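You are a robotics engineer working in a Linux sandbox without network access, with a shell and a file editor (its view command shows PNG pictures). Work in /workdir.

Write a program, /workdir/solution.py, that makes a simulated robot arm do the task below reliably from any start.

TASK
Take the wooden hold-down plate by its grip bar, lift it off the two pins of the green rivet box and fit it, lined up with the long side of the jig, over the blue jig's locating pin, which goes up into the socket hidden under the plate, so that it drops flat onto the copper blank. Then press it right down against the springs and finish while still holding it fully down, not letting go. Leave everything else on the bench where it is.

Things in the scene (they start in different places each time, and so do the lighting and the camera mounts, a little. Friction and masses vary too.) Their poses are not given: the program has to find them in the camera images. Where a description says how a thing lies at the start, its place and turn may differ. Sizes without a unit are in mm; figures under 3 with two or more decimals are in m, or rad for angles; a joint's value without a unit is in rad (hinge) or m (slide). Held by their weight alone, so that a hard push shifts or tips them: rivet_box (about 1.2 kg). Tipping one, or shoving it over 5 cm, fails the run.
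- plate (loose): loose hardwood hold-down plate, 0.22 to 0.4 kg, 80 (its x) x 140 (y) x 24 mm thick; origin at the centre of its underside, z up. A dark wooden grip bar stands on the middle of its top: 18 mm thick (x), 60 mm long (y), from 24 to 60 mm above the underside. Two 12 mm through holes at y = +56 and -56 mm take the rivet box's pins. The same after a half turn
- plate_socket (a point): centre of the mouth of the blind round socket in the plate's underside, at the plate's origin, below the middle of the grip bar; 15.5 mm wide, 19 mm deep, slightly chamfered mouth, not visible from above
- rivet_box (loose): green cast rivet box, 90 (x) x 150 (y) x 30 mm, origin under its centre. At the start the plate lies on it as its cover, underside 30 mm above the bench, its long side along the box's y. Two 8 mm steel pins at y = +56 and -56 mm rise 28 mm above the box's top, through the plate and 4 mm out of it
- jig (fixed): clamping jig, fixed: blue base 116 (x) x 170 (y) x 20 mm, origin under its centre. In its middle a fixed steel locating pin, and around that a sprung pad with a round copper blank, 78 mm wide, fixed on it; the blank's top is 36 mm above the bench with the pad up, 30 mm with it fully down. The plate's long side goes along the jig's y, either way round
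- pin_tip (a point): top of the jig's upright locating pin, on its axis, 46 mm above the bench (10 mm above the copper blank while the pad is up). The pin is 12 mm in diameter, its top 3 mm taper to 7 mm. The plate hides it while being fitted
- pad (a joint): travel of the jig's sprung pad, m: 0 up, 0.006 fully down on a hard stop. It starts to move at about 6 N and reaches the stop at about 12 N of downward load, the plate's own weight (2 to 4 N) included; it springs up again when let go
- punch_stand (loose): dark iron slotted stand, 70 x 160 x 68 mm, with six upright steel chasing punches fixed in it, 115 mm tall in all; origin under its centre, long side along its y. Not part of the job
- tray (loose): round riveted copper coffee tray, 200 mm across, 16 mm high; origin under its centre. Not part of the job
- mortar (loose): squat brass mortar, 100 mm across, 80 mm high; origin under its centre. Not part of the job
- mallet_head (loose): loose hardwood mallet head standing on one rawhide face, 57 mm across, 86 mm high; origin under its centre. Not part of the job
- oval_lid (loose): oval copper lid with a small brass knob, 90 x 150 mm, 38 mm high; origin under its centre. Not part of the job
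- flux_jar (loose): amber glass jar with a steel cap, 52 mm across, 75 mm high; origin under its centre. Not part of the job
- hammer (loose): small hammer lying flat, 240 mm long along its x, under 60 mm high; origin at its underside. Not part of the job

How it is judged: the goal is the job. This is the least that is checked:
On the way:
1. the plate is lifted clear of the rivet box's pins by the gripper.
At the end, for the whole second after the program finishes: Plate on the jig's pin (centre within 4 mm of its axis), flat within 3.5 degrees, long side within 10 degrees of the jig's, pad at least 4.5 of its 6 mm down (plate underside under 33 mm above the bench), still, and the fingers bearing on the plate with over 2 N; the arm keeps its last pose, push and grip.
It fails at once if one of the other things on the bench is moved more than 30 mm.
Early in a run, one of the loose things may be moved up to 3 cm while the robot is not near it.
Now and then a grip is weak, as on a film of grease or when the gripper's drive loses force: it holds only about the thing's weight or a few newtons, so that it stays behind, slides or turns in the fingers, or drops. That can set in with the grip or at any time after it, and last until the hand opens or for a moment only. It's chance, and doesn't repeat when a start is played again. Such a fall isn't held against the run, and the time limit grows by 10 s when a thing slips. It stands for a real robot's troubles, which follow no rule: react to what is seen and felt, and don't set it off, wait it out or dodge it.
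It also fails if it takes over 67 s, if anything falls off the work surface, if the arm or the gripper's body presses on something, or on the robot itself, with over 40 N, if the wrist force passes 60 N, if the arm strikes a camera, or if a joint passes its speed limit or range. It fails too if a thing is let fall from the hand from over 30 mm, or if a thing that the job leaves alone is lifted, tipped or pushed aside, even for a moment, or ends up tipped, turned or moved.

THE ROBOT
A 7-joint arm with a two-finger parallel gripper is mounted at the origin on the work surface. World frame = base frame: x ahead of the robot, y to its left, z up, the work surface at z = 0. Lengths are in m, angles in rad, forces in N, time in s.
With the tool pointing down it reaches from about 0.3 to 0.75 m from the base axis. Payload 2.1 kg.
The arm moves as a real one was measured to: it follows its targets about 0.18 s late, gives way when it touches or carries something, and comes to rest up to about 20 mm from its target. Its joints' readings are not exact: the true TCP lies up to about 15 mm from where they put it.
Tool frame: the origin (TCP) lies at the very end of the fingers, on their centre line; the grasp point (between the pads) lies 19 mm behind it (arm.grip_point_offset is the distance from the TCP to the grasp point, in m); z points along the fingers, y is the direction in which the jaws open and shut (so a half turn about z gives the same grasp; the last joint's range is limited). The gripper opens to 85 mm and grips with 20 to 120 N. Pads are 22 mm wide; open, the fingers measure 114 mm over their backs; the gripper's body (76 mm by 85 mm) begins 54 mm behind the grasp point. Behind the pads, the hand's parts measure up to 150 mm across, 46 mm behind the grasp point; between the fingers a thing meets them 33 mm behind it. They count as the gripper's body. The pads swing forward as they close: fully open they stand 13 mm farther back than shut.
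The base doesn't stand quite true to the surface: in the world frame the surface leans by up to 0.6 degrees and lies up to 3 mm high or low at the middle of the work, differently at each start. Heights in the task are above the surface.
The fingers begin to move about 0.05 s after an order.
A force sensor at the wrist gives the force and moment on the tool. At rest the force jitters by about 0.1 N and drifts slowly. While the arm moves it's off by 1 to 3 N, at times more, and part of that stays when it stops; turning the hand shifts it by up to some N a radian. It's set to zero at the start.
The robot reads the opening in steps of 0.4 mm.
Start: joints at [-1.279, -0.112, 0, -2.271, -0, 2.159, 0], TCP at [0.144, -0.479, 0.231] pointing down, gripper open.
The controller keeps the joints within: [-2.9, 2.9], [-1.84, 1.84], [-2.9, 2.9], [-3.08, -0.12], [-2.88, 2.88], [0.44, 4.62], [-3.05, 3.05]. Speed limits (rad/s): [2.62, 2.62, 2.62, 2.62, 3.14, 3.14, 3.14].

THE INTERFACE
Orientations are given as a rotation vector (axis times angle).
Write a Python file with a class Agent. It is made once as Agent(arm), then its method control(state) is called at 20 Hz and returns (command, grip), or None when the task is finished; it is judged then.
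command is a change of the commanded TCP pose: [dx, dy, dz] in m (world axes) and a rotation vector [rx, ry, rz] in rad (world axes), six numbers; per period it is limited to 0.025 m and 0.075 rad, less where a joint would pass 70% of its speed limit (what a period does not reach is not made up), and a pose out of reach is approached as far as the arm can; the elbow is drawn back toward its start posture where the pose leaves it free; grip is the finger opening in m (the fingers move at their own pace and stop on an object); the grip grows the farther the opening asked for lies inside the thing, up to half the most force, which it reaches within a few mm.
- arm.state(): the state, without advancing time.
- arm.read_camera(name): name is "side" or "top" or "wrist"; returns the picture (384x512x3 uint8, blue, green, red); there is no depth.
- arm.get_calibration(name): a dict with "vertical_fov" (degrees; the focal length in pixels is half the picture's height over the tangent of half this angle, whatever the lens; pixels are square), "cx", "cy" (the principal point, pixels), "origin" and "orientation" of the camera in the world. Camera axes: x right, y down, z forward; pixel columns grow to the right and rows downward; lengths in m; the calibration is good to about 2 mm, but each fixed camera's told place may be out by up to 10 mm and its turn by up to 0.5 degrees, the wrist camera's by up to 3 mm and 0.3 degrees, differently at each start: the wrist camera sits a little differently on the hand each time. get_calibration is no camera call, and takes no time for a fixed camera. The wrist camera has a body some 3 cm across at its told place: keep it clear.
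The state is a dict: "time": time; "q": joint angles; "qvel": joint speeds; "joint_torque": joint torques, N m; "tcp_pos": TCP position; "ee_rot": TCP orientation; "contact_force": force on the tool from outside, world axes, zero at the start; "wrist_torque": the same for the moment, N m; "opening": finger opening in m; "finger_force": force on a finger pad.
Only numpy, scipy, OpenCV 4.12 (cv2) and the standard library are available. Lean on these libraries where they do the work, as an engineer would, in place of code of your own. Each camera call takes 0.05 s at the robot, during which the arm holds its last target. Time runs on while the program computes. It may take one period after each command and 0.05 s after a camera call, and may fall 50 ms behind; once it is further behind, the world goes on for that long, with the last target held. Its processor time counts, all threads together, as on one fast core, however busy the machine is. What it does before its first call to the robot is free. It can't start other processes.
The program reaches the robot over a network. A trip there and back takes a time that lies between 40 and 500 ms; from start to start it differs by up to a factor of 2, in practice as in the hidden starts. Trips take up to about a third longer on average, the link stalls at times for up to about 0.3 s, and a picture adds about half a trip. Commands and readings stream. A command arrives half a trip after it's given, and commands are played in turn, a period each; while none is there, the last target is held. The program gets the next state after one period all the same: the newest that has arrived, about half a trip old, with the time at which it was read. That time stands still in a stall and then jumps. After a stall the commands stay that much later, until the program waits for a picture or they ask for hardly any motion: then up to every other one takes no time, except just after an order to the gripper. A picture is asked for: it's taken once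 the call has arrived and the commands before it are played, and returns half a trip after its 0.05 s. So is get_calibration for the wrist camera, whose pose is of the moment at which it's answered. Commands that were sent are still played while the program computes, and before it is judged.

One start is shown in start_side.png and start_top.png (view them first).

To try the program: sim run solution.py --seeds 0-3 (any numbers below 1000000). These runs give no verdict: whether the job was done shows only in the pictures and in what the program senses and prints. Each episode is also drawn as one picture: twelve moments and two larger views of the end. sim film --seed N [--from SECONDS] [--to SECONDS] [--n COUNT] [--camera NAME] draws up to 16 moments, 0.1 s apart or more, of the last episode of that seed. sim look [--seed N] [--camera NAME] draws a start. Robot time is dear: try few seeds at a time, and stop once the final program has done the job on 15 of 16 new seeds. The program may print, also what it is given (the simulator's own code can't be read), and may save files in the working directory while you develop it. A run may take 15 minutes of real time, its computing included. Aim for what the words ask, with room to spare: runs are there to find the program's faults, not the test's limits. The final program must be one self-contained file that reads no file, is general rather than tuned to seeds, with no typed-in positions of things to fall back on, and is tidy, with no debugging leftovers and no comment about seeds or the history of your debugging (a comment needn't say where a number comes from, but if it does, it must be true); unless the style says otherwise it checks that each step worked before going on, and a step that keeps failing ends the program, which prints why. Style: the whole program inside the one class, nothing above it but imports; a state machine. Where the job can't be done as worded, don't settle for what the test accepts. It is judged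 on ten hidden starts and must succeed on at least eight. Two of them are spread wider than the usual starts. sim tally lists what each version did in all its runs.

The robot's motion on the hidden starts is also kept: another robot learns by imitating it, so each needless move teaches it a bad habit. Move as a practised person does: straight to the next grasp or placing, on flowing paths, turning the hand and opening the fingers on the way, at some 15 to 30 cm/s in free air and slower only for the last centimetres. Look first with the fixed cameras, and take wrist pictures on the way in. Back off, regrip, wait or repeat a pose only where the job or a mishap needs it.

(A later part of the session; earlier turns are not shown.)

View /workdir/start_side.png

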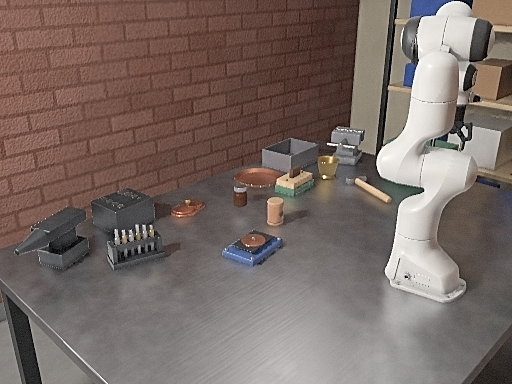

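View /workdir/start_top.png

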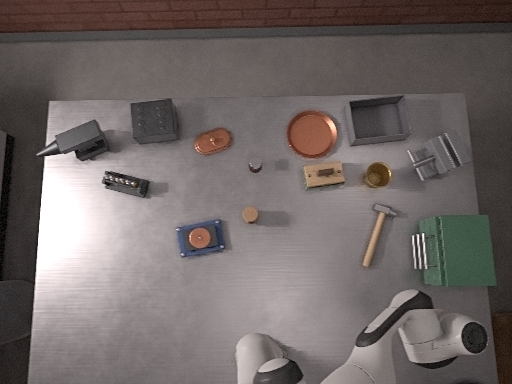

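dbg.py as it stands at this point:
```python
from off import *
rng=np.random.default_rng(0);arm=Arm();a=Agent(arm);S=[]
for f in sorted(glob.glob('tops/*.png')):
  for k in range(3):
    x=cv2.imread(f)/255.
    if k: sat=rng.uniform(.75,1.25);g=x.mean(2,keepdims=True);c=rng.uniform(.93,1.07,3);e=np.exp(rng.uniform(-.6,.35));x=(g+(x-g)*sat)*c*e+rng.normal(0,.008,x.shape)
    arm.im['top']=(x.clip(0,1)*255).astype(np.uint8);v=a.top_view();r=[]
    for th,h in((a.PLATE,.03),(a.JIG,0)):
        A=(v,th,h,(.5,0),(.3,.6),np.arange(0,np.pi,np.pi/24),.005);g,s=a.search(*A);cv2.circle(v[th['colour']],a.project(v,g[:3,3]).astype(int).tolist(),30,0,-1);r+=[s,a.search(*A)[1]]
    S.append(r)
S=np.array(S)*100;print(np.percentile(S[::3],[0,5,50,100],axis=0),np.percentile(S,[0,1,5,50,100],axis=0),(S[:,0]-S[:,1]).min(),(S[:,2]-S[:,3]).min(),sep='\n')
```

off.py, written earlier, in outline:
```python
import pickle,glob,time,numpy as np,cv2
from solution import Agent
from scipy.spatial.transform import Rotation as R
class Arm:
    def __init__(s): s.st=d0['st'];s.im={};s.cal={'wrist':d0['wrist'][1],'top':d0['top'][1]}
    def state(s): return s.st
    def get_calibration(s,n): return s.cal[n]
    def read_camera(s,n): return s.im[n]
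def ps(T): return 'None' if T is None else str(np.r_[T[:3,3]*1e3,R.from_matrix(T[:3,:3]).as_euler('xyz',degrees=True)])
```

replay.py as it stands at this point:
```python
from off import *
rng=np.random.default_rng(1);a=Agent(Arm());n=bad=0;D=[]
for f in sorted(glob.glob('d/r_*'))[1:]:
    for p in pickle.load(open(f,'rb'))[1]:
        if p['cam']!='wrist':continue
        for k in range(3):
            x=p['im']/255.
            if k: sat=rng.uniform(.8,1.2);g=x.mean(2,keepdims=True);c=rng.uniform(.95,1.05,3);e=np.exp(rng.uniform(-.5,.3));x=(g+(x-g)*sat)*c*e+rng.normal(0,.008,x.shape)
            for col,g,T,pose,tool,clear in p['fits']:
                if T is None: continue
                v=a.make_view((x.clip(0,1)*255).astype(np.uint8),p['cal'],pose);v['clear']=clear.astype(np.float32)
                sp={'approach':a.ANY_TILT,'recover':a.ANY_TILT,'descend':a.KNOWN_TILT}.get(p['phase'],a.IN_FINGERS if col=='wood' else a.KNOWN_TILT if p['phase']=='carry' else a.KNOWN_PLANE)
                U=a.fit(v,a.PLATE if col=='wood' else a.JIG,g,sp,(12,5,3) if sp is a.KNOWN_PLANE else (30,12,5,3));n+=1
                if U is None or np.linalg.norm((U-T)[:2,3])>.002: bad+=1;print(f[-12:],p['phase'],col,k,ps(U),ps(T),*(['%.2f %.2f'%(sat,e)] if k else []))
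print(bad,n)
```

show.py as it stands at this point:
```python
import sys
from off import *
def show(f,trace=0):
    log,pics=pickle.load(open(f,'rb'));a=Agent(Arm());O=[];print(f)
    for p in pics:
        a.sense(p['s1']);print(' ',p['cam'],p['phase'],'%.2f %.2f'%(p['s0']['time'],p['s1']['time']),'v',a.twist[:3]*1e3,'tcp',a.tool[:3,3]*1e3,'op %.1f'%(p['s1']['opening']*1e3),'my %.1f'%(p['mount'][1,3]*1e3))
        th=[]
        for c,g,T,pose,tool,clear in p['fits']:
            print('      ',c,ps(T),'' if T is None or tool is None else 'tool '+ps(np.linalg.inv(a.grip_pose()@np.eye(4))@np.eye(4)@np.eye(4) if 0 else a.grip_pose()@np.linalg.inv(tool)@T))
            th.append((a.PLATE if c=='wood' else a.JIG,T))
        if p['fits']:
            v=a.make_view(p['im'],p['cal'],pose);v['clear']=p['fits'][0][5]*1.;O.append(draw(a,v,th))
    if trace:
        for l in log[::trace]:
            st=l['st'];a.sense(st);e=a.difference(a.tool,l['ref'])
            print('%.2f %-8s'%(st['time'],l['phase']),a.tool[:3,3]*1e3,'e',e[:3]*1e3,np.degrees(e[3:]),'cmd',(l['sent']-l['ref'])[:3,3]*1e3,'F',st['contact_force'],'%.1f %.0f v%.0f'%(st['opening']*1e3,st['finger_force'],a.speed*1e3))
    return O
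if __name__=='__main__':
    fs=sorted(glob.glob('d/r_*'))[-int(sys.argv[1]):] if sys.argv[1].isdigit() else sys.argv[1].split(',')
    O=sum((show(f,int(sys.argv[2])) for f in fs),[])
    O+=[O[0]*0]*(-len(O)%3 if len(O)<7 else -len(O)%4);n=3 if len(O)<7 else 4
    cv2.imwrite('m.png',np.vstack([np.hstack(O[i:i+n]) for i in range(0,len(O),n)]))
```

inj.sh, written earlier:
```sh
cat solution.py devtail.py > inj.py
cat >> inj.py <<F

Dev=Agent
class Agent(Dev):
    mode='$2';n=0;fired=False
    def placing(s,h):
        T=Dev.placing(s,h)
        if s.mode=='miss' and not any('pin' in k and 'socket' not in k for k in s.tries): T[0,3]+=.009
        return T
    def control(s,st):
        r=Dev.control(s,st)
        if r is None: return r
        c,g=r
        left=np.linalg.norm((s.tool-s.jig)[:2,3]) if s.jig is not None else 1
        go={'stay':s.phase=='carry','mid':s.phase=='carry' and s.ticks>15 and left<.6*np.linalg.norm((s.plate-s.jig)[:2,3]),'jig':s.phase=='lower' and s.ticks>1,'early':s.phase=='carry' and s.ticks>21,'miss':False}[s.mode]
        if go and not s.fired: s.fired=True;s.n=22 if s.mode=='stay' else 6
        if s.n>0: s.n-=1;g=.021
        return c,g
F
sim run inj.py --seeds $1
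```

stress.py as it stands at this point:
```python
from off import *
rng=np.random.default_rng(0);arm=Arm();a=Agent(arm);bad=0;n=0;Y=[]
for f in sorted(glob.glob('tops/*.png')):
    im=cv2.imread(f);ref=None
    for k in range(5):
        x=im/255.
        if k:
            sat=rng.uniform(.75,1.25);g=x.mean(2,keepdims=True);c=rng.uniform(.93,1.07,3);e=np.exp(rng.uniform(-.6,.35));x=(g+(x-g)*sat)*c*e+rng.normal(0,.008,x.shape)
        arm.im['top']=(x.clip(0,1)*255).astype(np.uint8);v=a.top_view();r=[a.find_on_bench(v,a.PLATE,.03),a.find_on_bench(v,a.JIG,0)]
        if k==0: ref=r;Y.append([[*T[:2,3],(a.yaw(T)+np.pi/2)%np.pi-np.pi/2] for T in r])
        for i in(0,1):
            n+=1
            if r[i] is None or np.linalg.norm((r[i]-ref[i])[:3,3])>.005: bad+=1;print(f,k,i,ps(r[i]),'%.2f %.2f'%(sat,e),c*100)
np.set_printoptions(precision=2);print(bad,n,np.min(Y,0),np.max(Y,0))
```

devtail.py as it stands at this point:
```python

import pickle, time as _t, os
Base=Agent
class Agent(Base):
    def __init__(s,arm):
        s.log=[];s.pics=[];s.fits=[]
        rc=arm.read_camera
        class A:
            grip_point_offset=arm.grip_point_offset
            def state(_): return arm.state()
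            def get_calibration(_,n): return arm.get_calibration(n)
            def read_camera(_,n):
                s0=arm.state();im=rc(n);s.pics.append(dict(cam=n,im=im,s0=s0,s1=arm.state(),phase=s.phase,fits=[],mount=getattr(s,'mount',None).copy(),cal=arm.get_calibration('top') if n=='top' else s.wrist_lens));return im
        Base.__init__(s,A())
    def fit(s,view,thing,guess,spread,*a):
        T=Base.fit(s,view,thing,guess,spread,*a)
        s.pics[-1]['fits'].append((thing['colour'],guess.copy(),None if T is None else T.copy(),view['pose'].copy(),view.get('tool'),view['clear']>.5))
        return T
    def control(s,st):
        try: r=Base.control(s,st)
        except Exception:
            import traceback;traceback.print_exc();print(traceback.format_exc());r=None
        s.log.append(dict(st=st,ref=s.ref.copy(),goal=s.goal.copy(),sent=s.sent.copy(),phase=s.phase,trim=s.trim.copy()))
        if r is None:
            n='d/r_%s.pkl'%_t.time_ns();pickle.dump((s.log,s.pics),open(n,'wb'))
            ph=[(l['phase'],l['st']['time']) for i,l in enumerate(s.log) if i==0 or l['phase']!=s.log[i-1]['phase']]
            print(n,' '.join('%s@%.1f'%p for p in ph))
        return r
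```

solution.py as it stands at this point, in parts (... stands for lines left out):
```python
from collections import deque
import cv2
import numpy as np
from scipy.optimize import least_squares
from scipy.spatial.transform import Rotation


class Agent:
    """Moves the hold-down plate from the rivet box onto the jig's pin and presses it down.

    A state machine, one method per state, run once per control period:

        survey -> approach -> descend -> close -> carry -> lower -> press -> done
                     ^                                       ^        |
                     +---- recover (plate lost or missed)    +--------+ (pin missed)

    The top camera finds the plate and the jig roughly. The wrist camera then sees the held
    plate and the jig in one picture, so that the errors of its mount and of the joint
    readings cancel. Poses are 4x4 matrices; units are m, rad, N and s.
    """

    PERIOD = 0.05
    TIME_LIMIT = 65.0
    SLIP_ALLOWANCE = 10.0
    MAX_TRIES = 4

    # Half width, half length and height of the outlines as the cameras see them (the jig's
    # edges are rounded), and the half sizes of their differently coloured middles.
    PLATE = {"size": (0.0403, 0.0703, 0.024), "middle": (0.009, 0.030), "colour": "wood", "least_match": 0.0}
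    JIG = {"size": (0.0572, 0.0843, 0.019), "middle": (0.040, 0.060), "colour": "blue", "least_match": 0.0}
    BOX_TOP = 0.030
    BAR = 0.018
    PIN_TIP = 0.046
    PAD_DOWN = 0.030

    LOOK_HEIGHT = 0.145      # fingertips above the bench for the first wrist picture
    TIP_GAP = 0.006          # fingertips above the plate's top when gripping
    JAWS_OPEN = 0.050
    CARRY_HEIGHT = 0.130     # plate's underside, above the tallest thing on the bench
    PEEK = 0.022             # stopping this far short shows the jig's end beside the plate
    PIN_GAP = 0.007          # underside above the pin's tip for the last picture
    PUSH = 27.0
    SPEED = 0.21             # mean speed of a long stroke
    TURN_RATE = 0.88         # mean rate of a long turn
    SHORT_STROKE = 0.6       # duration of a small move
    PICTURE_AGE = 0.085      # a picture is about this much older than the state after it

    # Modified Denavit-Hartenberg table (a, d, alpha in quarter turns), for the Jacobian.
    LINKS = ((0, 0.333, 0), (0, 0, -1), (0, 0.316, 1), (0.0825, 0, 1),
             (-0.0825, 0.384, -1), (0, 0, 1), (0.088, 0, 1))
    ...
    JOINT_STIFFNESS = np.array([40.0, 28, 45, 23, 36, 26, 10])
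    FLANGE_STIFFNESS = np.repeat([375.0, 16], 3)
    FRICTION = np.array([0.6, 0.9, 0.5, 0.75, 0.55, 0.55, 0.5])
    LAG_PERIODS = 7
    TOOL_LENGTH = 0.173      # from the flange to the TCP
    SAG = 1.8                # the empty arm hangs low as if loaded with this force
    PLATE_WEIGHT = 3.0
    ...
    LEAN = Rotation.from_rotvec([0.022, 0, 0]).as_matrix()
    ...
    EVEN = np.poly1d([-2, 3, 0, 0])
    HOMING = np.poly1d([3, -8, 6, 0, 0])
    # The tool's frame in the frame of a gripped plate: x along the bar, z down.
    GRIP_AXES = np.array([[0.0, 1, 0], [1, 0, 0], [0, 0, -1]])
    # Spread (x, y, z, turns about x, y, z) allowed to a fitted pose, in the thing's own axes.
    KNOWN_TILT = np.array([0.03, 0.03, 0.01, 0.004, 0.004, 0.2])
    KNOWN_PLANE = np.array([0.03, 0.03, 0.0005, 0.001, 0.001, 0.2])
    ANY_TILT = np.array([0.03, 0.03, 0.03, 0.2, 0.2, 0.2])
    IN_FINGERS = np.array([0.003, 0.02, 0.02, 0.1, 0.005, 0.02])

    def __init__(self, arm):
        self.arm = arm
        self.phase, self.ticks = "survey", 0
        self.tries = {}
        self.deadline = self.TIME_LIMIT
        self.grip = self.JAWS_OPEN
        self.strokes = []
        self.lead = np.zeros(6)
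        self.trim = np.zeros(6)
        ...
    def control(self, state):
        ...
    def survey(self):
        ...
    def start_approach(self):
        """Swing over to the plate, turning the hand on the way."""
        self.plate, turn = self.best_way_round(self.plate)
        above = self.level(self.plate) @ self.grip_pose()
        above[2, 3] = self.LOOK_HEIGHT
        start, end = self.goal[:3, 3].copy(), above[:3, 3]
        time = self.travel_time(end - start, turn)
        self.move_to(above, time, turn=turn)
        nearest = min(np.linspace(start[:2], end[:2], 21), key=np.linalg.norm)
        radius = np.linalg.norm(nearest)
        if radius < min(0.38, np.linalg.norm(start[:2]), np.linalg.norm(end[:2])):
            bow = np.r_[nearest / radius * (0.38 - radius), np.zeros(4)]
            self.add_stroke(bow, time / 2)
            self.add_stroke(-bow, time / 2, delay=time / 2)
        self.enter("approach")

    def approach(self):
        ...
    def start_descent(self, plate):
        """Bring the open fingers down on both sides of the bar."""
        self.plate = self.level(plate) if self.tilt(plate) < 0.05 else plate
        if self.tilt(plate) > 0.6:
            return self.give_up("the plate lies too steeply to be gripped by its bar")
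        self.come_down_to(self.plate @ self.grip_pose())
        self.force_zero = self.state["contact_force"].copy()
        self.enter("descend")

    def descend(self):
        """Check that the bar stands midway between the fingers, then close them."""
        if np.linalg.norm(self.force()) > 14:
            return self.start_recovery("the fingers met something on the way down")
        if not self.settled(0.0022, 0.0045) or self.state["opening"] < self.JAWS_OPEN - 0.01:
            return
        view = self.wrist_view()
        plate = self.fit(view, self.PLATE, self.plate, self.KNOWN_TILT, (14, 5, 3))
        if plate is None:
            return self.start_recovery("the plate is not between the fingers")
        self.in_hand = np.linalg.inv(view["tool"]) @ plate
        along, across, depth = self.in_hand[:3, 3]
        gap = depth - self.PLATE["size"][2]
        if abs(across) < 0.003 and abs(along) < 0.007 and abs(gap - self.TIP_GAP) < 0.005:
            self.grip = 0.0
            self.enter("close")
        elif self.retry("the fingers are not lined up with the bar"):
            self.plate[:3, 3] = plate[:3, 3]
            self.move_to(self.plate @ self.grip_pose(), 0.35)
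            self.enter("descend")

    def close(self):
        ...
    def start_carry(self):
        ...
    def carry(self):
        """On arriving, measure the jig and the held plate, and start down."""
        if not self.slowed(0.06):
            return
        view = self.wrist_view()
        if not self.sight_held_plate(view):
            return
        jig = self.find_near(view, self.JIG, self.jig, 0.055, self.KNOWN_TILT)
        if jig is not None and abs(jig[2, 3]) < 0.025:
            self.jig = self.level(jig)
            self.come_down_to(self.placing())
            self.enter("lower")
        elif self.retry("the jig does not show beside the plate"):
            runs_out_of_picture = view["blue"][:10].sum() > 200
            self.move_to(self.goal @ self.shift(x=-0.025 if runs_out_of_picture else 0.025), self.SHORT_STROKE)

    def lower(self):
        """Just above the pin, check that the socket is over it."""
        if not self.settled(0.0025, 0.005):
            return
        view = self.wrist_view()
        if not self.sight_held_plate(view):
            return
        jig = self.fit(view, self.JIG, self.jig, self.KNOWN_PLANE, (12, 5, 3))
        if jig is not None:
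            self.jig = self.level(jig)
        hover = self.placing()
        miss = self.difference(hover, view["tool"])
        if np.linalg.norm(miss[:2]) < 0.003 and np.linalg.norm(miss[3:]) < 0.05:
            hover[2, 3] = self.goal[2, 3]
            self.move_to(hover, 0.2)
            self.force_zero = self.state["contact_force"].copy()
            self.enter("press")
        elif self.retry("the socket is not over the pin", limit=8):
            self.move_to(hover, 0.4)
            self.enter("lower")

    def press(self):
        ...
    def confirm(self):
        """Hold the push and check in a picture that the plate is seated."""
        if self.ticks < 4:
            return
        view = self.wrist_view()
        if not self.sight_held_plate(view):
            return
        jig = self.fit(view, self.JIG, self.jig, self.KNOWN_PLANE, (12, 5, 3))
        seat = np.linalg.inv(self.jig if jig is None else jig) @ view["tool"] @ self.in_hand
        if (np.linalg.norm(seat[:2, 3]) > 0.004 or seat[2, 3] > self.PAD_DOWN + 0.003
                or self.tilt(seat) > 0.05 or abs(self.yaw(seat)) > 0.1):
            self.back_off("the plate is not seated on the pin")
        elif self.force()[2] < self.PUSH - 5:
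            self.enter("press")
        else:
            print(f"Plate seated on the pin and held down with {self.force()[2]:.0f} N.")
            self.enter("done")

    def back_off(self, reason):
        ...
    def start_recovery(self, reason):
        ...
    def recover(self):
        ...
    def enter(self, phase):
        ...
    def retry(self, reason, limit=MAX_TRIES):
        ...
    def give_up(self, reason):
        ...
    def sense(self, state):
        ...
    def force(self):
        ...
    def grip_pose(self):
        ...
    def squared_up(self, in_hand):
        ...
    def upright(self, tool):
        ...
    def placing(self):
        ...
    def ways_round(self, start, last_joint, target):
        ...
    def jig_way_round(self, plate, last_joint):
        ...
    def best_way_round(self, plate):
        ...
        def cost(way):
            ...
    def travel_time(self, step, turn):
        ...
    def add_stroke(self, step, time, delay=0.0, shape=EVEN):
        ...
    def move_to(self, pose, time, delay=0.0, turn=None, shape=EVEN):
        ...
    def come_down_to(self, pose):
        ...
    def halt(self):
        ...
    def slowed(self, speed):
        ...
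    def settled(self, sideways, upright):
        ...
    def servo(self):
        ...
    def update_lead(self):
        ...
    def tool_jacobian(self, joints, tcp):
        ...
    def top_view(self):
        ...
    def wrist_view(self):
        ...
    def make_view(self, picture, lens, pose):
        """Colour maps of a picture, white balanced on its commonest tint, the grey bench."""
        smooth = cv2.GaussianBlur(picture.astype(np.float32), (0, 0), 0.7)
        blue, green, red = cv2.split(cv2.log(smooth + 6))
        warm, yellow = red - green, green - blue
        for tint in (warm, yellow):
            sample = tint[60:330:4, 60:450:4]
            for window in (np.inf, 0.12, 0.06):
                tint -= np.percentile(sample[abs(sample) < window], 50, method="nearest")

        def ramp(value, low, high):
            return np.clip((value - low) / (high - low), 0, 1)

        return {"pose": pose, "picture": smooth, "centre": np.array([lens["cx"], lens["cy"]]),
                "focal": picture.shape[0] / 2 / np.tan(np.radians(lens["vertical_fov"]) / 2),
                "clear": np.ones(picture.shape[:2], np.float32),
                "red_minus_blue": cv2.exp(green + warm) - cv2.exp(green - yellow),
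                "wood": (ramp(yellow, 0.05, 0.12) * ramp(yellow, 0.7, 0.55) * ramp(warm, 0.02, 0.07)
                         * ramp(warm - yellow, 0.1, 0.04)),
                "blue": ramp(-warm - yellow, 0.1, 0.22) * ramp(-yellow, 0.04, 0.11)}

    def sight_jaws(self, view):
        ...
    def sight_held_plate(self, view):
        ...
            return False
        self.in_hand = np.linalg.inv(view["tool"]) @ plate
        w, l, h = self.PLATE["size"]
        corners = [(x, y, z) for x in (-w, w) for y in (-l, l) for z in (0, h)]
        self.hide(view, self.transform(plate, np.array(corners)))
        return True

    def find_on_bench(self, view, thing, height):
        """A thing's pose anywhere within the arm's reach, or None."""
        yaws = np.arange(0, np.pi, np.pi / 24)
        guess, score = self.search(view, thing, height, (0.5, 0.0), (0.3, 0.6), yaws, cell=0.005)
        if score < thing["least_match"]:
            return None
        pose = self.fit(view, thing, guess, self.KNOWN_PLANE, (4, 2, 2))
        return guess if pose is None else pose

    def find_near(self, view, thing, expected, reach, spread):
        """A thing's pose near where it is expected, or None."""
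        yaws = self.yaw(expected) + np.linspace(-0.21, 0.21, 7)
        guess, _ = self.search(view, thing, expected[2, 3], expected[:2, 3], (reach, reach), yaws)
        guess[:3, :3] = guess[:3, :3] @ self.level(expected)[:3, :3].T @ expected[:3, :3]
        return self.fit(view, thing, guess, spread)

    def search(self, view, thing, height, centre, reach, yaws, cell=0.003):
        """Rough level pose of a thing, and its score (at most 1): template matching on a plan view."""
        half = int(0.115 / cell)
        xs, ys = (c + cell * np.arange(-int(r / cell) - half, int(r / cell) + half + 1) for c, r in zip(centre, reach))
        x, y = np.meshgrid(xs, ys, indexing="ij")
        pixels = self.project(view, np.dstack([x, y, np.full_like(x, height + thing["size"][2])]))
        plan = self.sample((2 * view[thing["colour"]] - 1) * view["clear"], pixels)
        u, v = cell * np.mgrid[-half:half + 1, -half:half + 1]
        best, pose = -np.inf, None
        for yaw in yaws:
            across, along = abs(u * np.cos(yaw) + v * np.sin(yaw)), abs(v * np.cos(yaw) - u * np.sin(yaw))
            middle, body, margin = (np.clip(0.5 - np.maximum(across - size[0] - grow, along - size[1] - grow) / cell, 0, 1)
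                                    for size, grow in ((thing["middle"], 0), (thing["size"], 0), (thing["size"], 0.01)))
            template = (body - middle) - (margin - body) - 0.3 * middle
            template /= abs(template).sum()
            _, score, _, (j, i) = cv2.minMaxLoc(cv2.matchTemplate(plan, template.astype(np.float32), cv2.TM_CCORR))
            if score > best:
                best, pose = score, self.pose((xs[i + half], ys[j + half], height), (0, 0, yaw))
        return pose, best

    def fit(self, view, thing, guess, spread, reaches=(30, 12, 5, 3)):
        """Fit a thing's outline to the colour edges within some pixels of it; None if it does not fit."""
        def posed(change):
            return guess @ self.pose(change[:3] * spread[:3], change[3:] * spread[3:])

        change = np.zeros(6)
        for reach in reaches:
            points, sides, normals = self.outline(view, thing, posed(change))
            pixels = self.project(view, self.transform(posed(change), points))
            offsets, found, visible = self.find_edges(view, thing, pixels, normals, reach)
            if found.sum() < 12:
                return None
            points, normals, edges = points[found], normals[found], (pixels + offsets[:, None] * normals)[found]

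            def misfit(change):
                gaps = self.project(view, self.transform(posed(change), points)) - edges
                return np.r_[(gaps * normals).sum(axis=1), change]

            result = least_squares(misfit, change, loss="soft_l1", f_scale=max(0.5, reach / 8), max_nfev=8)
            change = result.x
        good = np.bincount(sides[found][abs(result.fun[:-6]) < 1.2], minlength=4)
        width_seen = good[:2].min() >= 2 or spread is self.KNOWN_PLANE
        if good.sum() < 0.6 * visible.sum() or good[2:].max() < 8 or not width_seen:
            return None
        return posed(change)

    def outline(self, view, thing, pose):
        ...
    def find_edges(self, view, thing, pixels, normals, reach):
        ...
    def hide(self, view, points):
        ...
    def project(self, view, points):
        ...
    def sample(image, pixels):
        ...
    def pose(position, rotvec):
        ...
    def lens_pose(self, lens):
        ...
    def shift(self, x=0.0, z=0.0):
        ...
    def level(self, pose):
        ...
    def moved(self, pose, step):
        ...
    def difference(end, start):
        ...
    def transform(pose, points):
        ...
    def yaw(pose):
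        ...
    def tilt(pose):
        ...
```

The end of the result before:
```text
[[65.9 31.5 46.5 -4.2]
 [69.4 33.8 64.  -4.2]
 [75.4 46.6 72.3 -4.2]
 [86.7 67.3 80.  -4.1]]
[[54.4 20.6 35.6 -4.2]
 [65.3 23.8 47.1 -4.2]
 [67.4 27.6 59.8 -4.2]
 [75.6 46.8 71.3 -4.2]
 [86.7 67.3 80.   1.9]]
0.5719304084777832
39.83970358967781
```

```bash
cd /workdir; python3 - <<'E'
s=open('solution.py').read()
a=s.index("            across, along = abs(u");b=s.index("            _, score, _, (j, i)")
s=s[:a]+'''            across, along = abs(u * np.cos(yaw) + v * np.sin(yaw)), abs(v * np.cos(yaw) - u * np.sin(yaw))
            middle, body, outer = (np.clip(0.5 - np.maximum(across - size[0], along - size[1]) / cell, 0, 1)
                                   for size in (thing["middle"], thing["size"], np.add(thing["size"], 0.016)))
            coloured, around = body - middle, outer - body
            template = (coloured / coloured.sum() - around / around.sum()) / 2
'''+s[b:]
s=s.replace("half = int(0.115 / cell)","half = int(0.125 / cell)")
open('solution.py','w').write(s)
E
OMP_NUM_THREADS=1 python3 dbg.py; sed -i 's/ramp(yellow, 0.7, 0.55)/ramp(yellow, 0.6, 0.45)/' solution.py; OMP_NUM_THREADS=1 python3 dbg.py
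cat > dbg2.py <<'E'
from off import *
a=Agent(Arm());Y=[]
for f in sorted(glob.glob('d/r_*')):
    for p in pickle.load(open(f,'rb'))[1]:
        if p['phase'] in('carry','descend','confirm'):
            L=np.log(cv2.blur(p['im'],(3,3))[125:200,190:300]+6.);Y.append(np.percentile(L[...,1]-L[...,0],[50,90]))
print(np.percentile(Y,[0,50,95,100],axis=0)*100)
E
python3 dbg2.py
```

```text
[[62.1 42.  45.4  0. ]
 [67.8 43.4 62.6  0. ]
 [73.  51.6 69.6  0. ]
 [85.3 68.8 78.   0.1]]
[[59.2 34.5 35.4  0. ]
 [62.1 36.3 46.6  0. ]
 [64.6 39.1 58.6  0. ]
 [73.5 53.2 69.1  0. ]
 [85.3 68.8 78.   4.2]]
0.6091415882110596
35.42800177820027
[[62.1 33.9 45.4  0. ]
 [67.8 36.9 62.6  0. ]
 [73.  41.9 69.6  0. ]
 [85.3 64.  78.   0.1]]
[[59.2 33.3 35.4  0. ]
 [62.1 34.3 46.6  0. ]
 [64.6 35.6 58.6  0. ]
 [73.4 42.9 69.1  0. ]
 [85.3 66.8 78.   4.2]]
1.1846542358398438
35.42800177820027
[[20.6 22.8]
 [23.8 25.9]
 [26.5 29.5]
 [28.8 31.4]]
```

```bash
cd /workdir; python3 - <<'E'
s=open('solution.py').read()
s=s.replace("ramp(yellow, 0.6, 0.45)","ramp(yellow, 0.55, 0.4)")
s=s.replace("""around.sum()) / 2
""","""around.sum()) / 2
            template = template - 0.6 * np.rot90(template)  # round things match every yaw alike
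""").replace(" and its score (at most 1)"," and its score")
open('solution.py','w').write(s)
E
export OMP_NUM_THREADS=1; python3 dbg.py
cat > replay2.py <<'E'
from off import *
a=Agent(Arm());rng=np.random.default_rng(0);n=bad=0
for f in sorted(glob.glob('d/r_*'))[1:]:
    for p in pickle.load(open(f,'rb'))[1]:
        if p['phase'] not in('approach','carry','recover') or p['cam']=='top':continue
        col,g,T,pose,tool,clear=p['fits'][-1]
        if T is None: continue
        v=a.make_view(p['im'],p['cal'],pose);v['clear']=clear.astype(np.float32)
        for k in range(4):
            th=a.PLATE if col=='wood' else a.JIG;sp=a.ANY_TILT if a.tilt(T)>.05 else a.KNOWN_TILT
            if p['phase']=='recover':
                if k>1:break
                U=a.fit(v,th,a.search(v,th,[.03,0][k],tool[:2,3],(.18,.18),np.arange(0,np.pi,.15))[0],a.ANY_TILT)
            else: U=a.find_near(v,th,a.moved(T,np.r_[rng.uniform(-.04,.04,2),rng.uniform(-.008,.008),0,0,rng.uniform(-.12,.12)]),.055,sp)
            n+=1
            if U is None or np.linalg.norm((U-T)[:3,3])>.002: bad+=1;print(f[-12:],p['phase'],col,k,ps(U),ps(T))
print(bad,n)
E
python3 replay2.py
```

```text
[[47.  29.6 49.7  0. ]
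 [52.7 29.8 68.1  0. ]
 [58.6 35.5 76.4  0. ]
 [71.9 45.8 86.2  0.1]]
[[44.8 27.5 40.3  0. ]
 [47.  28.7 51.3  0. ]
 [51.  29.7 64.7  0. ]
 [60.  34.8 75.9  0. ]
 [73.2 46.6 86.2  5.9]]
2.7681291103363037
40.32223727517703
57879720.pkl carry blue 0 [ 636.2  222.5  -36.8   -0.     0.  -151.1] [ 630.6  214.4    1.5   -0.     0.  -151.1]
57879720.pkl carry blue 2 [ 636.2  222.5  -36.7   -0.     0.  -151.1] [ 630.6  214.4    1.5   -0.     0.  -151.1]
15696861.pkl recover wood 0 [603.2 192.5  32.   -2.4  -0.4 148.1] [603.5 192.4  29.6  -0.6  -0.  147.8]
08666806.pkl recover wood 0 None [504.6  68.1  36.2  -1.4 -47.5 144. ]
08666806.pkl recover wood 1 [504.5  69.1  32.   -2.1 -32.1 143.8] [504.6  68.1  36.2  -1.4 -47.5 144. ]
42242545.pkl recover wood 1 None [ 502.4 -363.8   54.   -24.1   20.3  163.4]
6 172
```

```bash
cd /workdir; python3 - <<'E'
s=open('solution.py').read()
def rep(a,b,n=1):
    global s
    assert s.count(a)==n,(a,s.count(a))
    s=s.replace(a,b)
a=s.index("    def find_on_bench");b=s.index("    def find_near")
s=s[:a]+'''    def find_on_bench(self, view, thing, height):
        """A thing's pose anywhere within reach: the best match whose outline fits, else a strong match."""
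        view = dict(view, **{thing["colour"]: view[thing["colour"]].copy()})
        yaws = np.arange(0, np.pi, np.pi / 24)
        strong = None
        for _ in range(3):
            guess, score = self.search(view, thing, height, (0.5, 0.0), (0.3, 0.6), yaws, cell=0.005)
            if score < 0.2:
                break
            pose = self.fit(view, thing, guess, self.KNOWN_PLANE, (4, 2, 2))
            if pose is not None:
                return pose
            if strong is None and score > 0.45:
                strong = guess
            cv2.circle(view[thing["colour"]], self.project(view, guess[:3, 3]).astype(int).tolist(), 20, 0, -1)
        return strong

'''+s[b:]
rep(', "least_match": 0.0','',2)
rep("        return self.fit(view, thing, guess, spread)\n","        return self.fit(view, thing, guess, spread, self.WIDE if spread is self.ANY_TILT else self.NARROW)\n")
rep("reaches=(30, 12, 5, 3))","reaches=WIDE)")
rep("(12, 5, 3))","self.NARROW)",2)
rep("(14, 5, 3))","self.NARROW)")
rep("    IN_FINGERS = np.array([0.003, 0.02, 0.02, 0.1, 0.005, 0.02])\n","""    IN_FINGERS = np.array([0.003, 0.02, 0.02, 0.1, 0.005, 0.02])
    # How far edges are sought in the successive rounds of a fit, in pixels.
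    WIDE = (30, 12, 5, 3)
    NARROW = (9, 7, 4, 3)
""")
rep("PEEK = 0.022","PEEK = 0.028")
rep("abs(jig[2, 3]) < 0.025","abs(jig[2, 3]) < 0.02")
rep("lower -> press -> done\n                     ^                                       ^        |\n                     +---- recover (plate lost or missed)    +--------+ (pin missed)",
    "lower -> press -> confirm -> done\n                     ^                                       ^        |         |\n                     +---- recover (plate lost or missed)    +--------+---------+ (not seated)")
rep("        if radius < min(0.38","        if radius < min(self.CLEAR_OF_BASE")
rep("(0.38 - radius)","(self.CLEAR_OF_BASE - radius)")
rep("    PUSH = 27.0\n","    PUSH = 27.0              # about twice what brings the pad to its stop\n    CLEAR_OF_BASE = 0.38     # the swing to the plate bows out to this radius\n")
open('solution.py','w').write(s)
E
export OMP_NUM_THREADS=1; python3 stress.py; python3 replay2.py
cat > dbg3.py <<'E'
from off import *
arm=Arm();a=Agent(arm);n=0
for f in sorted(glob.glob('tops/*.png')):
    arm.im['top']=cv2.imread(f);v=a.top_view();T=a.find_on_bench(v,a.PLATE,.03)
    cv2.circle(v['wood'],a.project(v,T[:3,3]).astype(int).tolist(),28,0,-1);U=a.find_on_bench(v,a.PLATE,.03)
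    if U is not None:n+=1;print(f,ps(U))
print('false with plate hidden',n)
E
python3 dbg3.py
```

```text
tops/t103.png 1 0 [ 485.  -355.    30.     0.     0.    22.5] 0.78 0.60 [94.7 98.2 99. ]
tops/t115.png 2 1 None 0.82 0.76 [104.8  95.1  99.8]
tops/t119.png 1 1 [ 535.  -360.     0.     0.     0.   142.5] 0.79 0.72 [106.5 100.1  97.9]
3 1000 [[ 0.35 -0.36 -0.62]
 [ 0.36 -0.36 -0.62]] [[0.65 0.37 0.59]
 [0.67 0.36 0.56]]
33327268.pkl carry blue 0 [ 567.1  147.7  -31.3   -0.     0.  -157.2] [ 561.8  140.6    6.8   -0.     0.  -157.2]
33327268.pkl carry blue 1 [ 567.3  147.7  -31.3   -0.     0.  -157.1] [ 561.8  140.6    6.8   -0.     0.  -157.2]
33327268.pkl carry blue 2 None [ 561.8  140.6    6.8   -0.     0.  -157.2]
57879720.pkl carry blue 2 None [ 630.6  214.4    1.5   -0.     0.  -151.1]
57879720.pkl carry blue 3 None [ 630.6  214.4    1.5   -0.     0.  -151.1]
15696861.pkl recover wood 0 [603.2 192.5  32.   -2.4  -0.4 148.1] [603.5 192.4  29.6  -0.6  -0.  147.8]
08666806.pkl recover wood 0 None [504.6  68.1  36.2  -1.4 -47.5 144. ]
08666806.pkl recover wood 1 [504.5  69.1  32.   -2.1 -32.1 143.8] [504.6  68.1  36.2  -1.4 -47.5 144. ]
50738282.pkl carry blue 2 None [ 644.   161.7    3.3   -0.     0.  -164.8]
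42242545.pkl recover wood 1 None [ 502.4 -363.8   54.   -24.1   20.3  163.4]
10 172
false with plate hidden 0
```

```bash
cd /workdir; cat > dbg.py <<'E'
from off import *
a=Agent(Arm());O=[]
for f in sorted(glob.glob('d/r_*')):
  if f[-12:-4] in('33327268','57879720','50738282'):
    p=[p for p in pickle.load(open(f,'rb'))[1] if p['phase']=='carry'][0];col,g,T,pose,tool,clear=p['fits'][-1]
    v=a.make_view(p['im'],p['cal'],pose);v['clear']=clear.astype(np.float32)
    G,s=a.search(v,a.JIG,0,T[:2,3],(.05,.05),a.yaw(T)+np.linspace(-.21,.21,7)+.03);print(ps(G),ps(T),s)
    o=draw(a,v,[(a.JIG,G)],3)[100:420,400:1200];v['picture']=np.dstack([v['blue']*255]*3);O.append(np.hstack([o,draw(a,v,[(a.JIG,T)],3)[100:420,400:1200]]))
cv2.imwrite('m.png',np.vstack(O))
E
python3 dbg.py
```

View /workdir/m.png

```text
[ 570.8  146.6    0.     0.     0.  -155.5] [ 561.8  140.6    6.8   -0.     0.  -157.2] 0.34254246950149536
[ 639.6  220.4    0.     0.     0.  -149.4] [ 630.6  214.4    1.5   -0.     0.  -151.1] 0.33333608508110046
[ 653.   167.7    0.     0.     0.  -163.1] [ 644.   161.7    3.3   -0.     0.  -164.8] 0.32872334122657776
```

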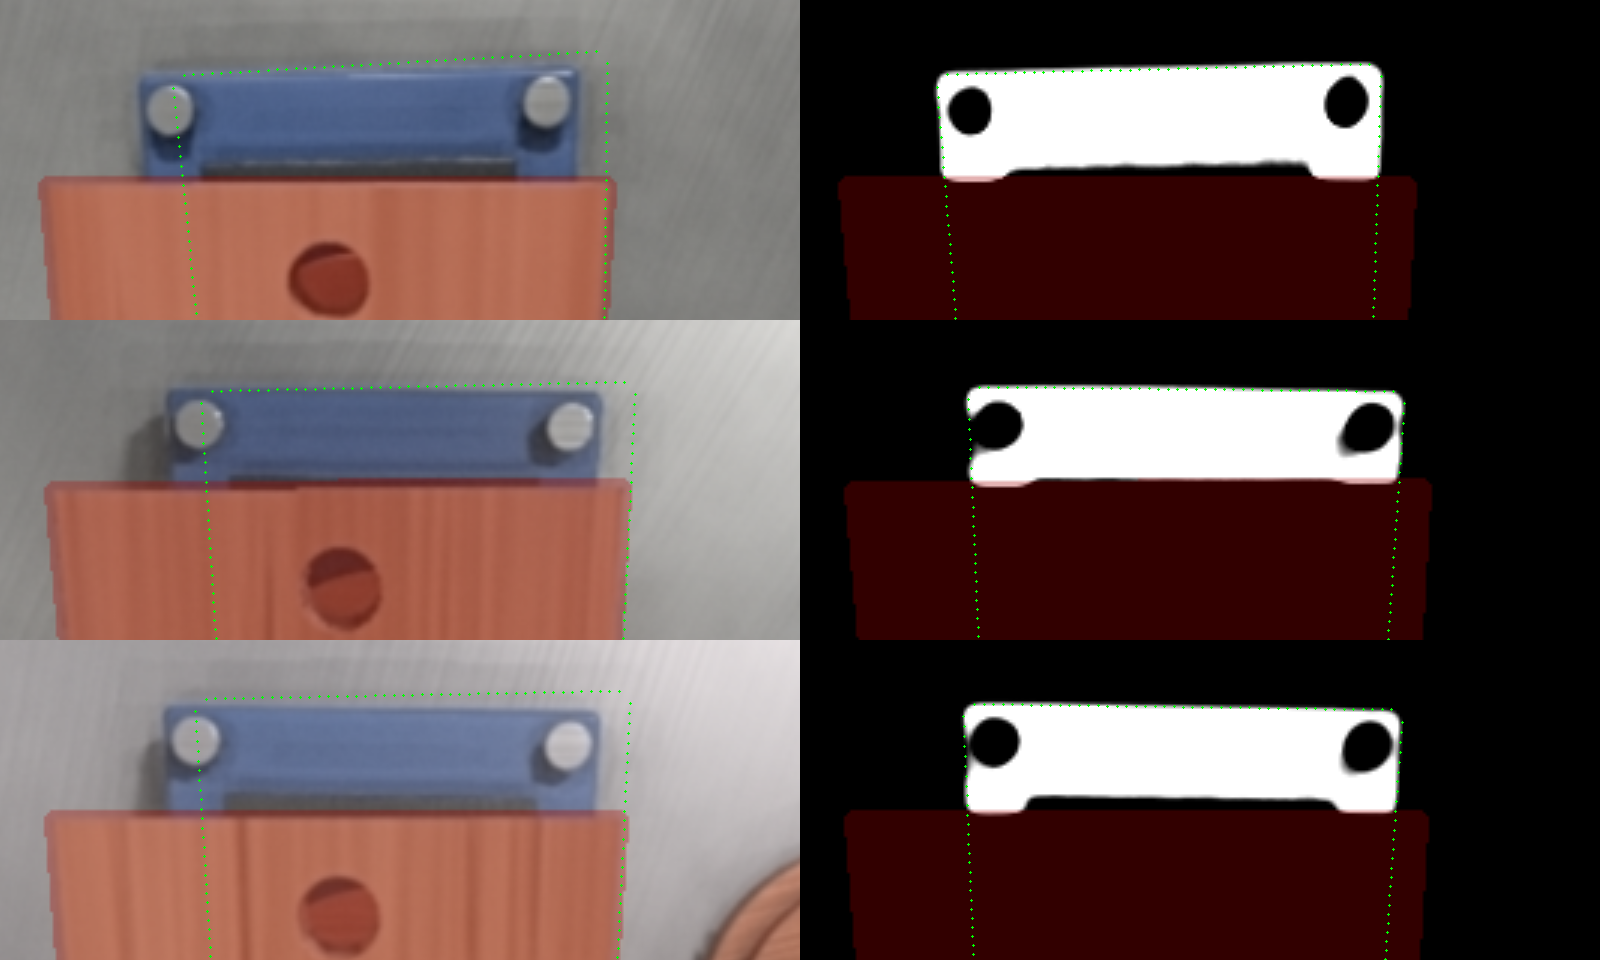

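```bash
cd /workdir; python3 - <<'E'
s=open('solution.py').read()
def rep(a,b,n=1):
    global s
    assert s.count(a)==n,(a,s.count(a))
    s=s.replace(a,b)
rep("""            template = template - 0.6 * np.rot90(template)  # round things match every yaw alike
""","""            if whole:  # marks down round things, which match at every yaw alike
                template = template - 0.6 * np.rot90(template)
""")
rep("yaws, cell=0.003):","yaws, cell=0.003, whole=False):")
rep("yaws, cell=0.005)","yaws, cell=0.005, whole=True)")
rep("""        return {"pose": pose,""","""        jig = ramp(-warm - yellow, 0.1, 0.22) * ramp(-yellow, 0.04, 0.11)
        bolts_filled = cv2.morphologyEx(jig, cv2.MORPH_CLOSE, np.ones((25, 25)), borderValue=0)
        return {"pose": pose,""")
rep(""""blue": ramp(-warm - yellow, 0.1, 0.22) * ramp(-yellow, 0.04, 0.11)}""",""""blue": np.maximum(jig, bolts_filled)}""")
open('solution.py','w').write(s)
E
export OMP_NUM_THREADS=1; python3 stress.py; python3 replay2.py; python3 replay.py
```

```text
tops/t103.png 1 0 [ 485.  -355.    30.     0.     0.    22.5] 0.78 0.60 [94.7 98.2 99. ]
tops/t115.png 2 1 None 0.82 0.76 [104.8  95.1  99.8]
2 1000 [[ 0.35 -0.36 -0.62]
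 [ 0.36 -0.36 -0.62]] [[0.65 0.37 0.59]
 [0.67 0.36 0.56]]
08666806.pkl recover wood 0 None [504.6  68.1  36.2  -1.4 -47.5 144. ]
08666806.pkl recover wood 1 [504.5  69.1  32.   -2.1 -32.1 143.8] [504.6  68.1  36.2  -1.4 -47.5 144. ]
42242545.pkl recover wood 1 [ 499.  -326.4   -9.4  -46.   -13.6   82.6] [ 502.4 -363.8   54.   -24.1   20.3  163.4]
3 172
45763027.pkl carry wood 2 [ 558.3 -144.9  107.9    2.2    0.1  -22.3] [ 552.  -142.8  128.5   -1.4    0.1  -23.2] 0.89 1.34
08666806.pkl recover wood 2 None [504.6  68.1  36.2  -1.4 -47.5 144. ] 0.89 1.00
40158269.pkl descend wood 1 [457.3 -97.5  -3.    0.    0.   -9.3] [455.3 -96.8   0.3   0.8   8.5  -9.2] 0.84 0.81
42242545.pkl approach wood 1 [ 502.5 -372.1   43.9  -28.3   16.3  163.3] [ 504.6 -362.1   53.7  -24.6   19.9  163.5] 1.14 1.33
4 492
```

```bash
cd /workdir; python3 - <<'E'
s=open('solution.py').read()
a='return self.give_up("the plate lies too steeply to be gripped by its bar")'
assert a in s
s=s.replace(a,'return self.start_recovery("the plate lies too steeply to be gripped by its bar")')
s=s.replace("""        self.plate = self.level(plate) if self.tilt(plate) < 0.05 else plate
        if self.tilt(plate) > 0.6:
            return self.start_recovery("the plate lies too steeply to be gripped by its bar")
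""","""        if self.tilt(plate) > 0.6:
            return self.start_recovery("the plate lies too steeply to be gripped by its bar")
        self.plate = self.level(plate) if self.tilt(plate) < 0.05 else plate
""")
open('solution.py','w').write(s)
t=open('inj.sh').read()
t=t.replace("'miss':False}[s.mode]","}.get(s.mode)").replace("    def control(s,st):","    def start_carry(s):\n        if s.mode[:3]=='off': s.jig[:2,3]+=float(s.mode[3:])*np.array([.01,.033])\n        Dev.start_carry(s)\n    def control(s,st):")
open('inj.sh','w').write(t)
E
sh inj.sh 11 mid; sh inj.sh 17 off1; sh inj.sh 17 off-1;  python3 show.py 3 0 | cut -c1-125
```

```text
seed 11: ran (22.5 s, 0.12 s of it while the program computed)
  peaks (forces smoothed over 0.04 s; joint_speed as a share of its limit): {'wrist_N': 29.26, 'joint_speed': 0.25}
  printed:
    9.7 s: the plate slipped out of the fingers; trying again.
    Plate seated on the pin and held down with 30 N.
    d/r_1799216343079621250.pkl approach@0.1 descend@4.8 close@6.4 carry@7.0 recover@9.7 approach@10.8 descend@11.9 close@14.3 carry@14.9 lower@17.1 press@18.7 confirm@20.7 done@20.9
seed 11 drawn, picture: /workdir/pics/film_24_11.png
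1 run
seed 17: ran (15.54 s, 0.06 s of it while the program computed)
  peaks (forces smoothed over 0.04 s; joint_speed as a share of its limit): {'wrist_N': 27.37, 'joint_speed': 0.22}
  printed:
    9.9 s: the jig does not show beside the plate; trying again.
    Plate seated on the pin and held down with 29 N.
    d/r_1799216366757729026.pkl approach@0.0 descend@4.6 close@6.5 carry@7.2 lower@10.5 press@12.0 confirm@13.8 done@14.0
seed 17 drawn, picture: /workdir/pics/film_25_17.png
1 run
seed 17: ran (15.89 s, 0.06 s of it while the program computed)
  peaks (forces smoothed over 0.04 s; joint_speed as a share of its limit): {'wrist_N': 26.94, 'joint_speed': 0.22}
  printed:
    10.2 s: the jig does not show beside the plate; trying again.
    Plate seated on the pin and held down with 28 N.
    d/r_1799216389063127700.pkl approach@0.0 descend@4.6 close@6.5 carry@7.2 lower@11.0 press@12.3 confirm@14.2 done@14.4
seed 17 drawn, picture: /workdir/pics/film_26_17.png
1 run
d/r_1799216343079621250.pkl
  top survey 0.05 0.23 v [-1.4 -0.5  0.6] tcp [ 143.6 -478.2  229.3] op 85.5 my -4.4
       wood [579.2 198.6  30.1  -0.   -0.  148. ] 
       blue [ 359.3 -271.     0.     0.    -0.   154.3] 
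  wrist approach 4.80 5.17 v [  6.4 -16.7  -4.6] tcp [581.6 201.1 142.4] op 50.0 my -4.4
       wood [604.9 192.2  27.9  -0.   -0.1 -32.1] tool [ 25.8   2.9 -84.9  -0.6  -0.1   0.1]
  wrist descend 6.42 6.62 v [2.7 3.1 1.2] tcp [603.6 190.8  57.4] op 50.0 my -4.0
       wood [603.2 192.1  27.1  -0.   -0.  -32. ] tool [-1.   1.5 -0.2  0.4  0.1  0.2]
  wrist recover 10.82 11.02 v [0.3 2.5 0.6] tcp [ 458.9 -133.8  159.9] op 50.0 my -4.0
       wood [468.7 -83.1  -2.7   1.3   0.3 141.3] tool [ -14.9   49.9 -132.4    1.2    0.2  168.8]
  wrist approach 11.88 12.07 v [-0.2  1.3 -0.1] tcp [468.8 -82.7 145.2] op 50.0 my -4.0
       wood [470.2 -84.2  -1.6  -0.   -1.  -38.8] tool [   2.3   -0.  -116.8    0.1   -1.1   -1.4]
  wrist descend 14.28 14.50 v [ 0.6 -1.7  0.4] tcp [469.2 -82.3  28.4] op 50.0 my -4.0
       wood [470.5 -83.2  -3.   -0.   -0.  -38.4] tool [ 1.8 -0.  -1.4 -0.1 -0.2  0.3]
  wrist carry 17.10 17.43 v [ 9.3 13.9 -0.2] tcp [ 396.  -252.3  162.8] op 17.2 my -4.0
       wood [ 395.9 -252.7  131.3    1.2    0.   -26.2] tool [ 0.3  0.6 -1.5  0.4  0.   0.1]
       blue [ 368.6 -277.    -0.4   -0.     0.   -25.1] tool [ -13.4  -35.  -132.7   -0.8   -0.     1.2]
  wrist lower 18.73 19.03 v [ 0.9  0.3 -0.6] tcp [ 368.2 -277.7   84.6] op 17.2 my -4.0
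       wood [ 368.6 -277.2   53.     0.4    0.3  -25.2] tool [ 0.4  0.7 -1.7  0.5  0.   0.1]
       blue [ 368.4 -276.3    0.1   -0.    -0.   -24.8] tool [  0.1   1.4 -54.5   0.   -0.3   0.5]
  wrist confirm 20.89 21.10 v [ 0.8 -0.5  0.9] tcp [ 370.3 -277.9   58.7] op 17.2 my -4.0
       wood [ 370.6 -277.5   27.8    0.2   -0.4  -25. ] tool [-0.   0.5 -0.9  0.1  0.   0.1]
       blue [ 369.2 -276.    -2.5   -0.     0.   -24.8] tool [ -2.1   1.1 -31.1  -0.1   0.4   0.3]
d/r_1799216366757729026.pkl
  top survey 0.04 0.20 v [-1.3  0.3 -0.1] tcp [ 143.6 -478.2  229.3] op 85.5 my -4.4
       wood [571.4 190.9  30.    0.    0.  170.8] 
       blue [ 469.3 -131.5    0.1   -0.     0.     7.5] 
  wrist approach 4.56 4.78 v [ 8.  -8.2 -2. ] tcp [571.1 193.2 143.4] op 50.0 my -4.4
       wood [590.9 169.8  35.5   0.   -0.1  -8.9] tool [ 24.4 -21.7 -77.7  -0.8  -0.1   0.9]
  wrist descend 6.48 6.78 v [-1.   6.4 -0.2] tcp [590.9 169.9  65.7] op 50.0 my -5.4
       wood [588.8 169.9  34.7   0.    0.   -8.7] tool [-2.4  0.4 -1.1  0.3  0.2  0.4]
  wrist carry 9.68 9.90 v [ 0.2  5.3 -1. ] tcp [496.7 -92.1 159.4] op 17.2 my -5.4
       wood [497.  -92.9 129.3   1.2   0.5   6.9] tool [ 0.5 -0.4 -0.2  1.   0.   0. ]
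       blue None 
  wrist carry 10.54 10.72 v [ -1.  -19.3   3.2] tcp [ 494.2 -114.8  160.7] op 17.2 my -5.4
       wood [ 494.7 -113.5  130.     1.2    0.2    7.5] tool [ 0.5 -0.4 -0.4  1.1  0.   0.1]
       blue [ 482.9 -154.6    5.7    0.1   -0.1    8.3] tool [ -16.   -39.9 -124.7   -0.    -0.3    0.9]
  wrist lower 11.97 12.17 v [-0.1 -5.2  0.2] tcp [ 482.3 -153.9   89.9] op 17.2 my -5.4
       wood [ 482.8 -154.    59.     0.4    0.5    8.2] tool [ 0.6 -0.6 -0.8  0.5  0.   0. ]
       blue [ 482.6 -153.1    5.5    0.    -0.     8.1] tool [  1.    0.3 -54.3   0.   -0.5  -0.1]
  wrist confirm 14.02 14.20 v [-0.2 -0.1 -0.2] tcp [ 483.8 -153.    62.3] op 17.2 my -5.4
       wood [ 484.3 -153.5   32.3    0.6   -0.2    8.2] tool [ 0.3 -0.5 -0.1  0.6  0.   0.1]
       blue [ 482.8 -152.7    2.8    0.    -0.     8.1] tool [ -1.2   0.5 -29.6   0.    0.2   0. ]
d/r_1799216389063127700.pkl
  top survey 0.04 0.20 v [-1.3  0.3 -0.1] tcp [ 143.6 -478.2  229.3] op 85.5 my -4.4
       wood [571.4 190.9  30.    0.    0.  170.8] 
       blue [ 469.3 -131.5    0.1   -0.     0.     7.5] 
  wrist approach 4.56 4.78 v [ 8.  -8.2 -2. ] tcp [571.1 193.2 143.4] op 50.0 my -4.4
       wood [590.9 169.8  35.5   0.   -0.1  -8.9] tool [ 24.4 -21.7 -77.7  -0.8  -0.1   0.9]
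  wrist descend 6.48 6.78 v [-1.   6.4 -0.2] tcp [590.9 169.9  65.7] op 50.0 my -5.4
       wood [588.8 169.9  34.7   0.    0.   -8.7] tool [-2.4  0.4 -1.1  0.3  0.2  0.4]
  wrist carry 10.03 10.25 v [ 2.6 10.2 -0.9] tcp [ 477.  -158.1  159.2] op 17.2 my -5.4
       wood [ 477.1 -159.3  128.7    1.     0.5    7. ] tool [ 0.5 -0.5 -0.6  0.7  0.   0.1]
       blue None 
  wrist carry 10.96 11.12 v [-8.1  5.2  1.9] tcp [ 474.8 -131.2  159.3] op 17.2 my -5.4
       wood [ 475.8 -131.9  128.5    1.1    0.5    8. ] tool [ 0.5 -0.5 -0.6  0.6  0.   0. ]
       blue [ 482.8 -152.6    4.4   -0.    -0.     7.8] tool [   5.7  -23.  -124.5   -0.5   -0.5   -0.1]
  wrist lower 12.32 12.50 v [ 0.7 -1.7  1.2] tcp [ 481.6 -152.1   88.7] op 17.2 my -5.4
       wood [ 481.9 -152.3   57.8    0.9    0.5    7.7] tool [ 0.6 -0.4 -0.8  0.9  0.   0.1]
       blue [ 482.7 -153.4    4.3    0.     0.     8.1] tool [  1.7  -1.6 -54.2  -0.   -0.5   0.4]
  wrist confirm 14.38 14.55 v [ 0.4 -0.5  0.4] tcp [ 483.8 -153.1   62.4] op 17.2 my -5.4
       wood [ 484.2 -153.6   32.1    0.5   -0.2    7.9] tool [ 0.3 -0.5 -0.2  0.6  0.   0.1]
       blue [ 482.7 -152.8    2.7    0.    -0.     8.1] tool [ -1.2   0.5 -29.7   0.1   0.2   0.2]
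```

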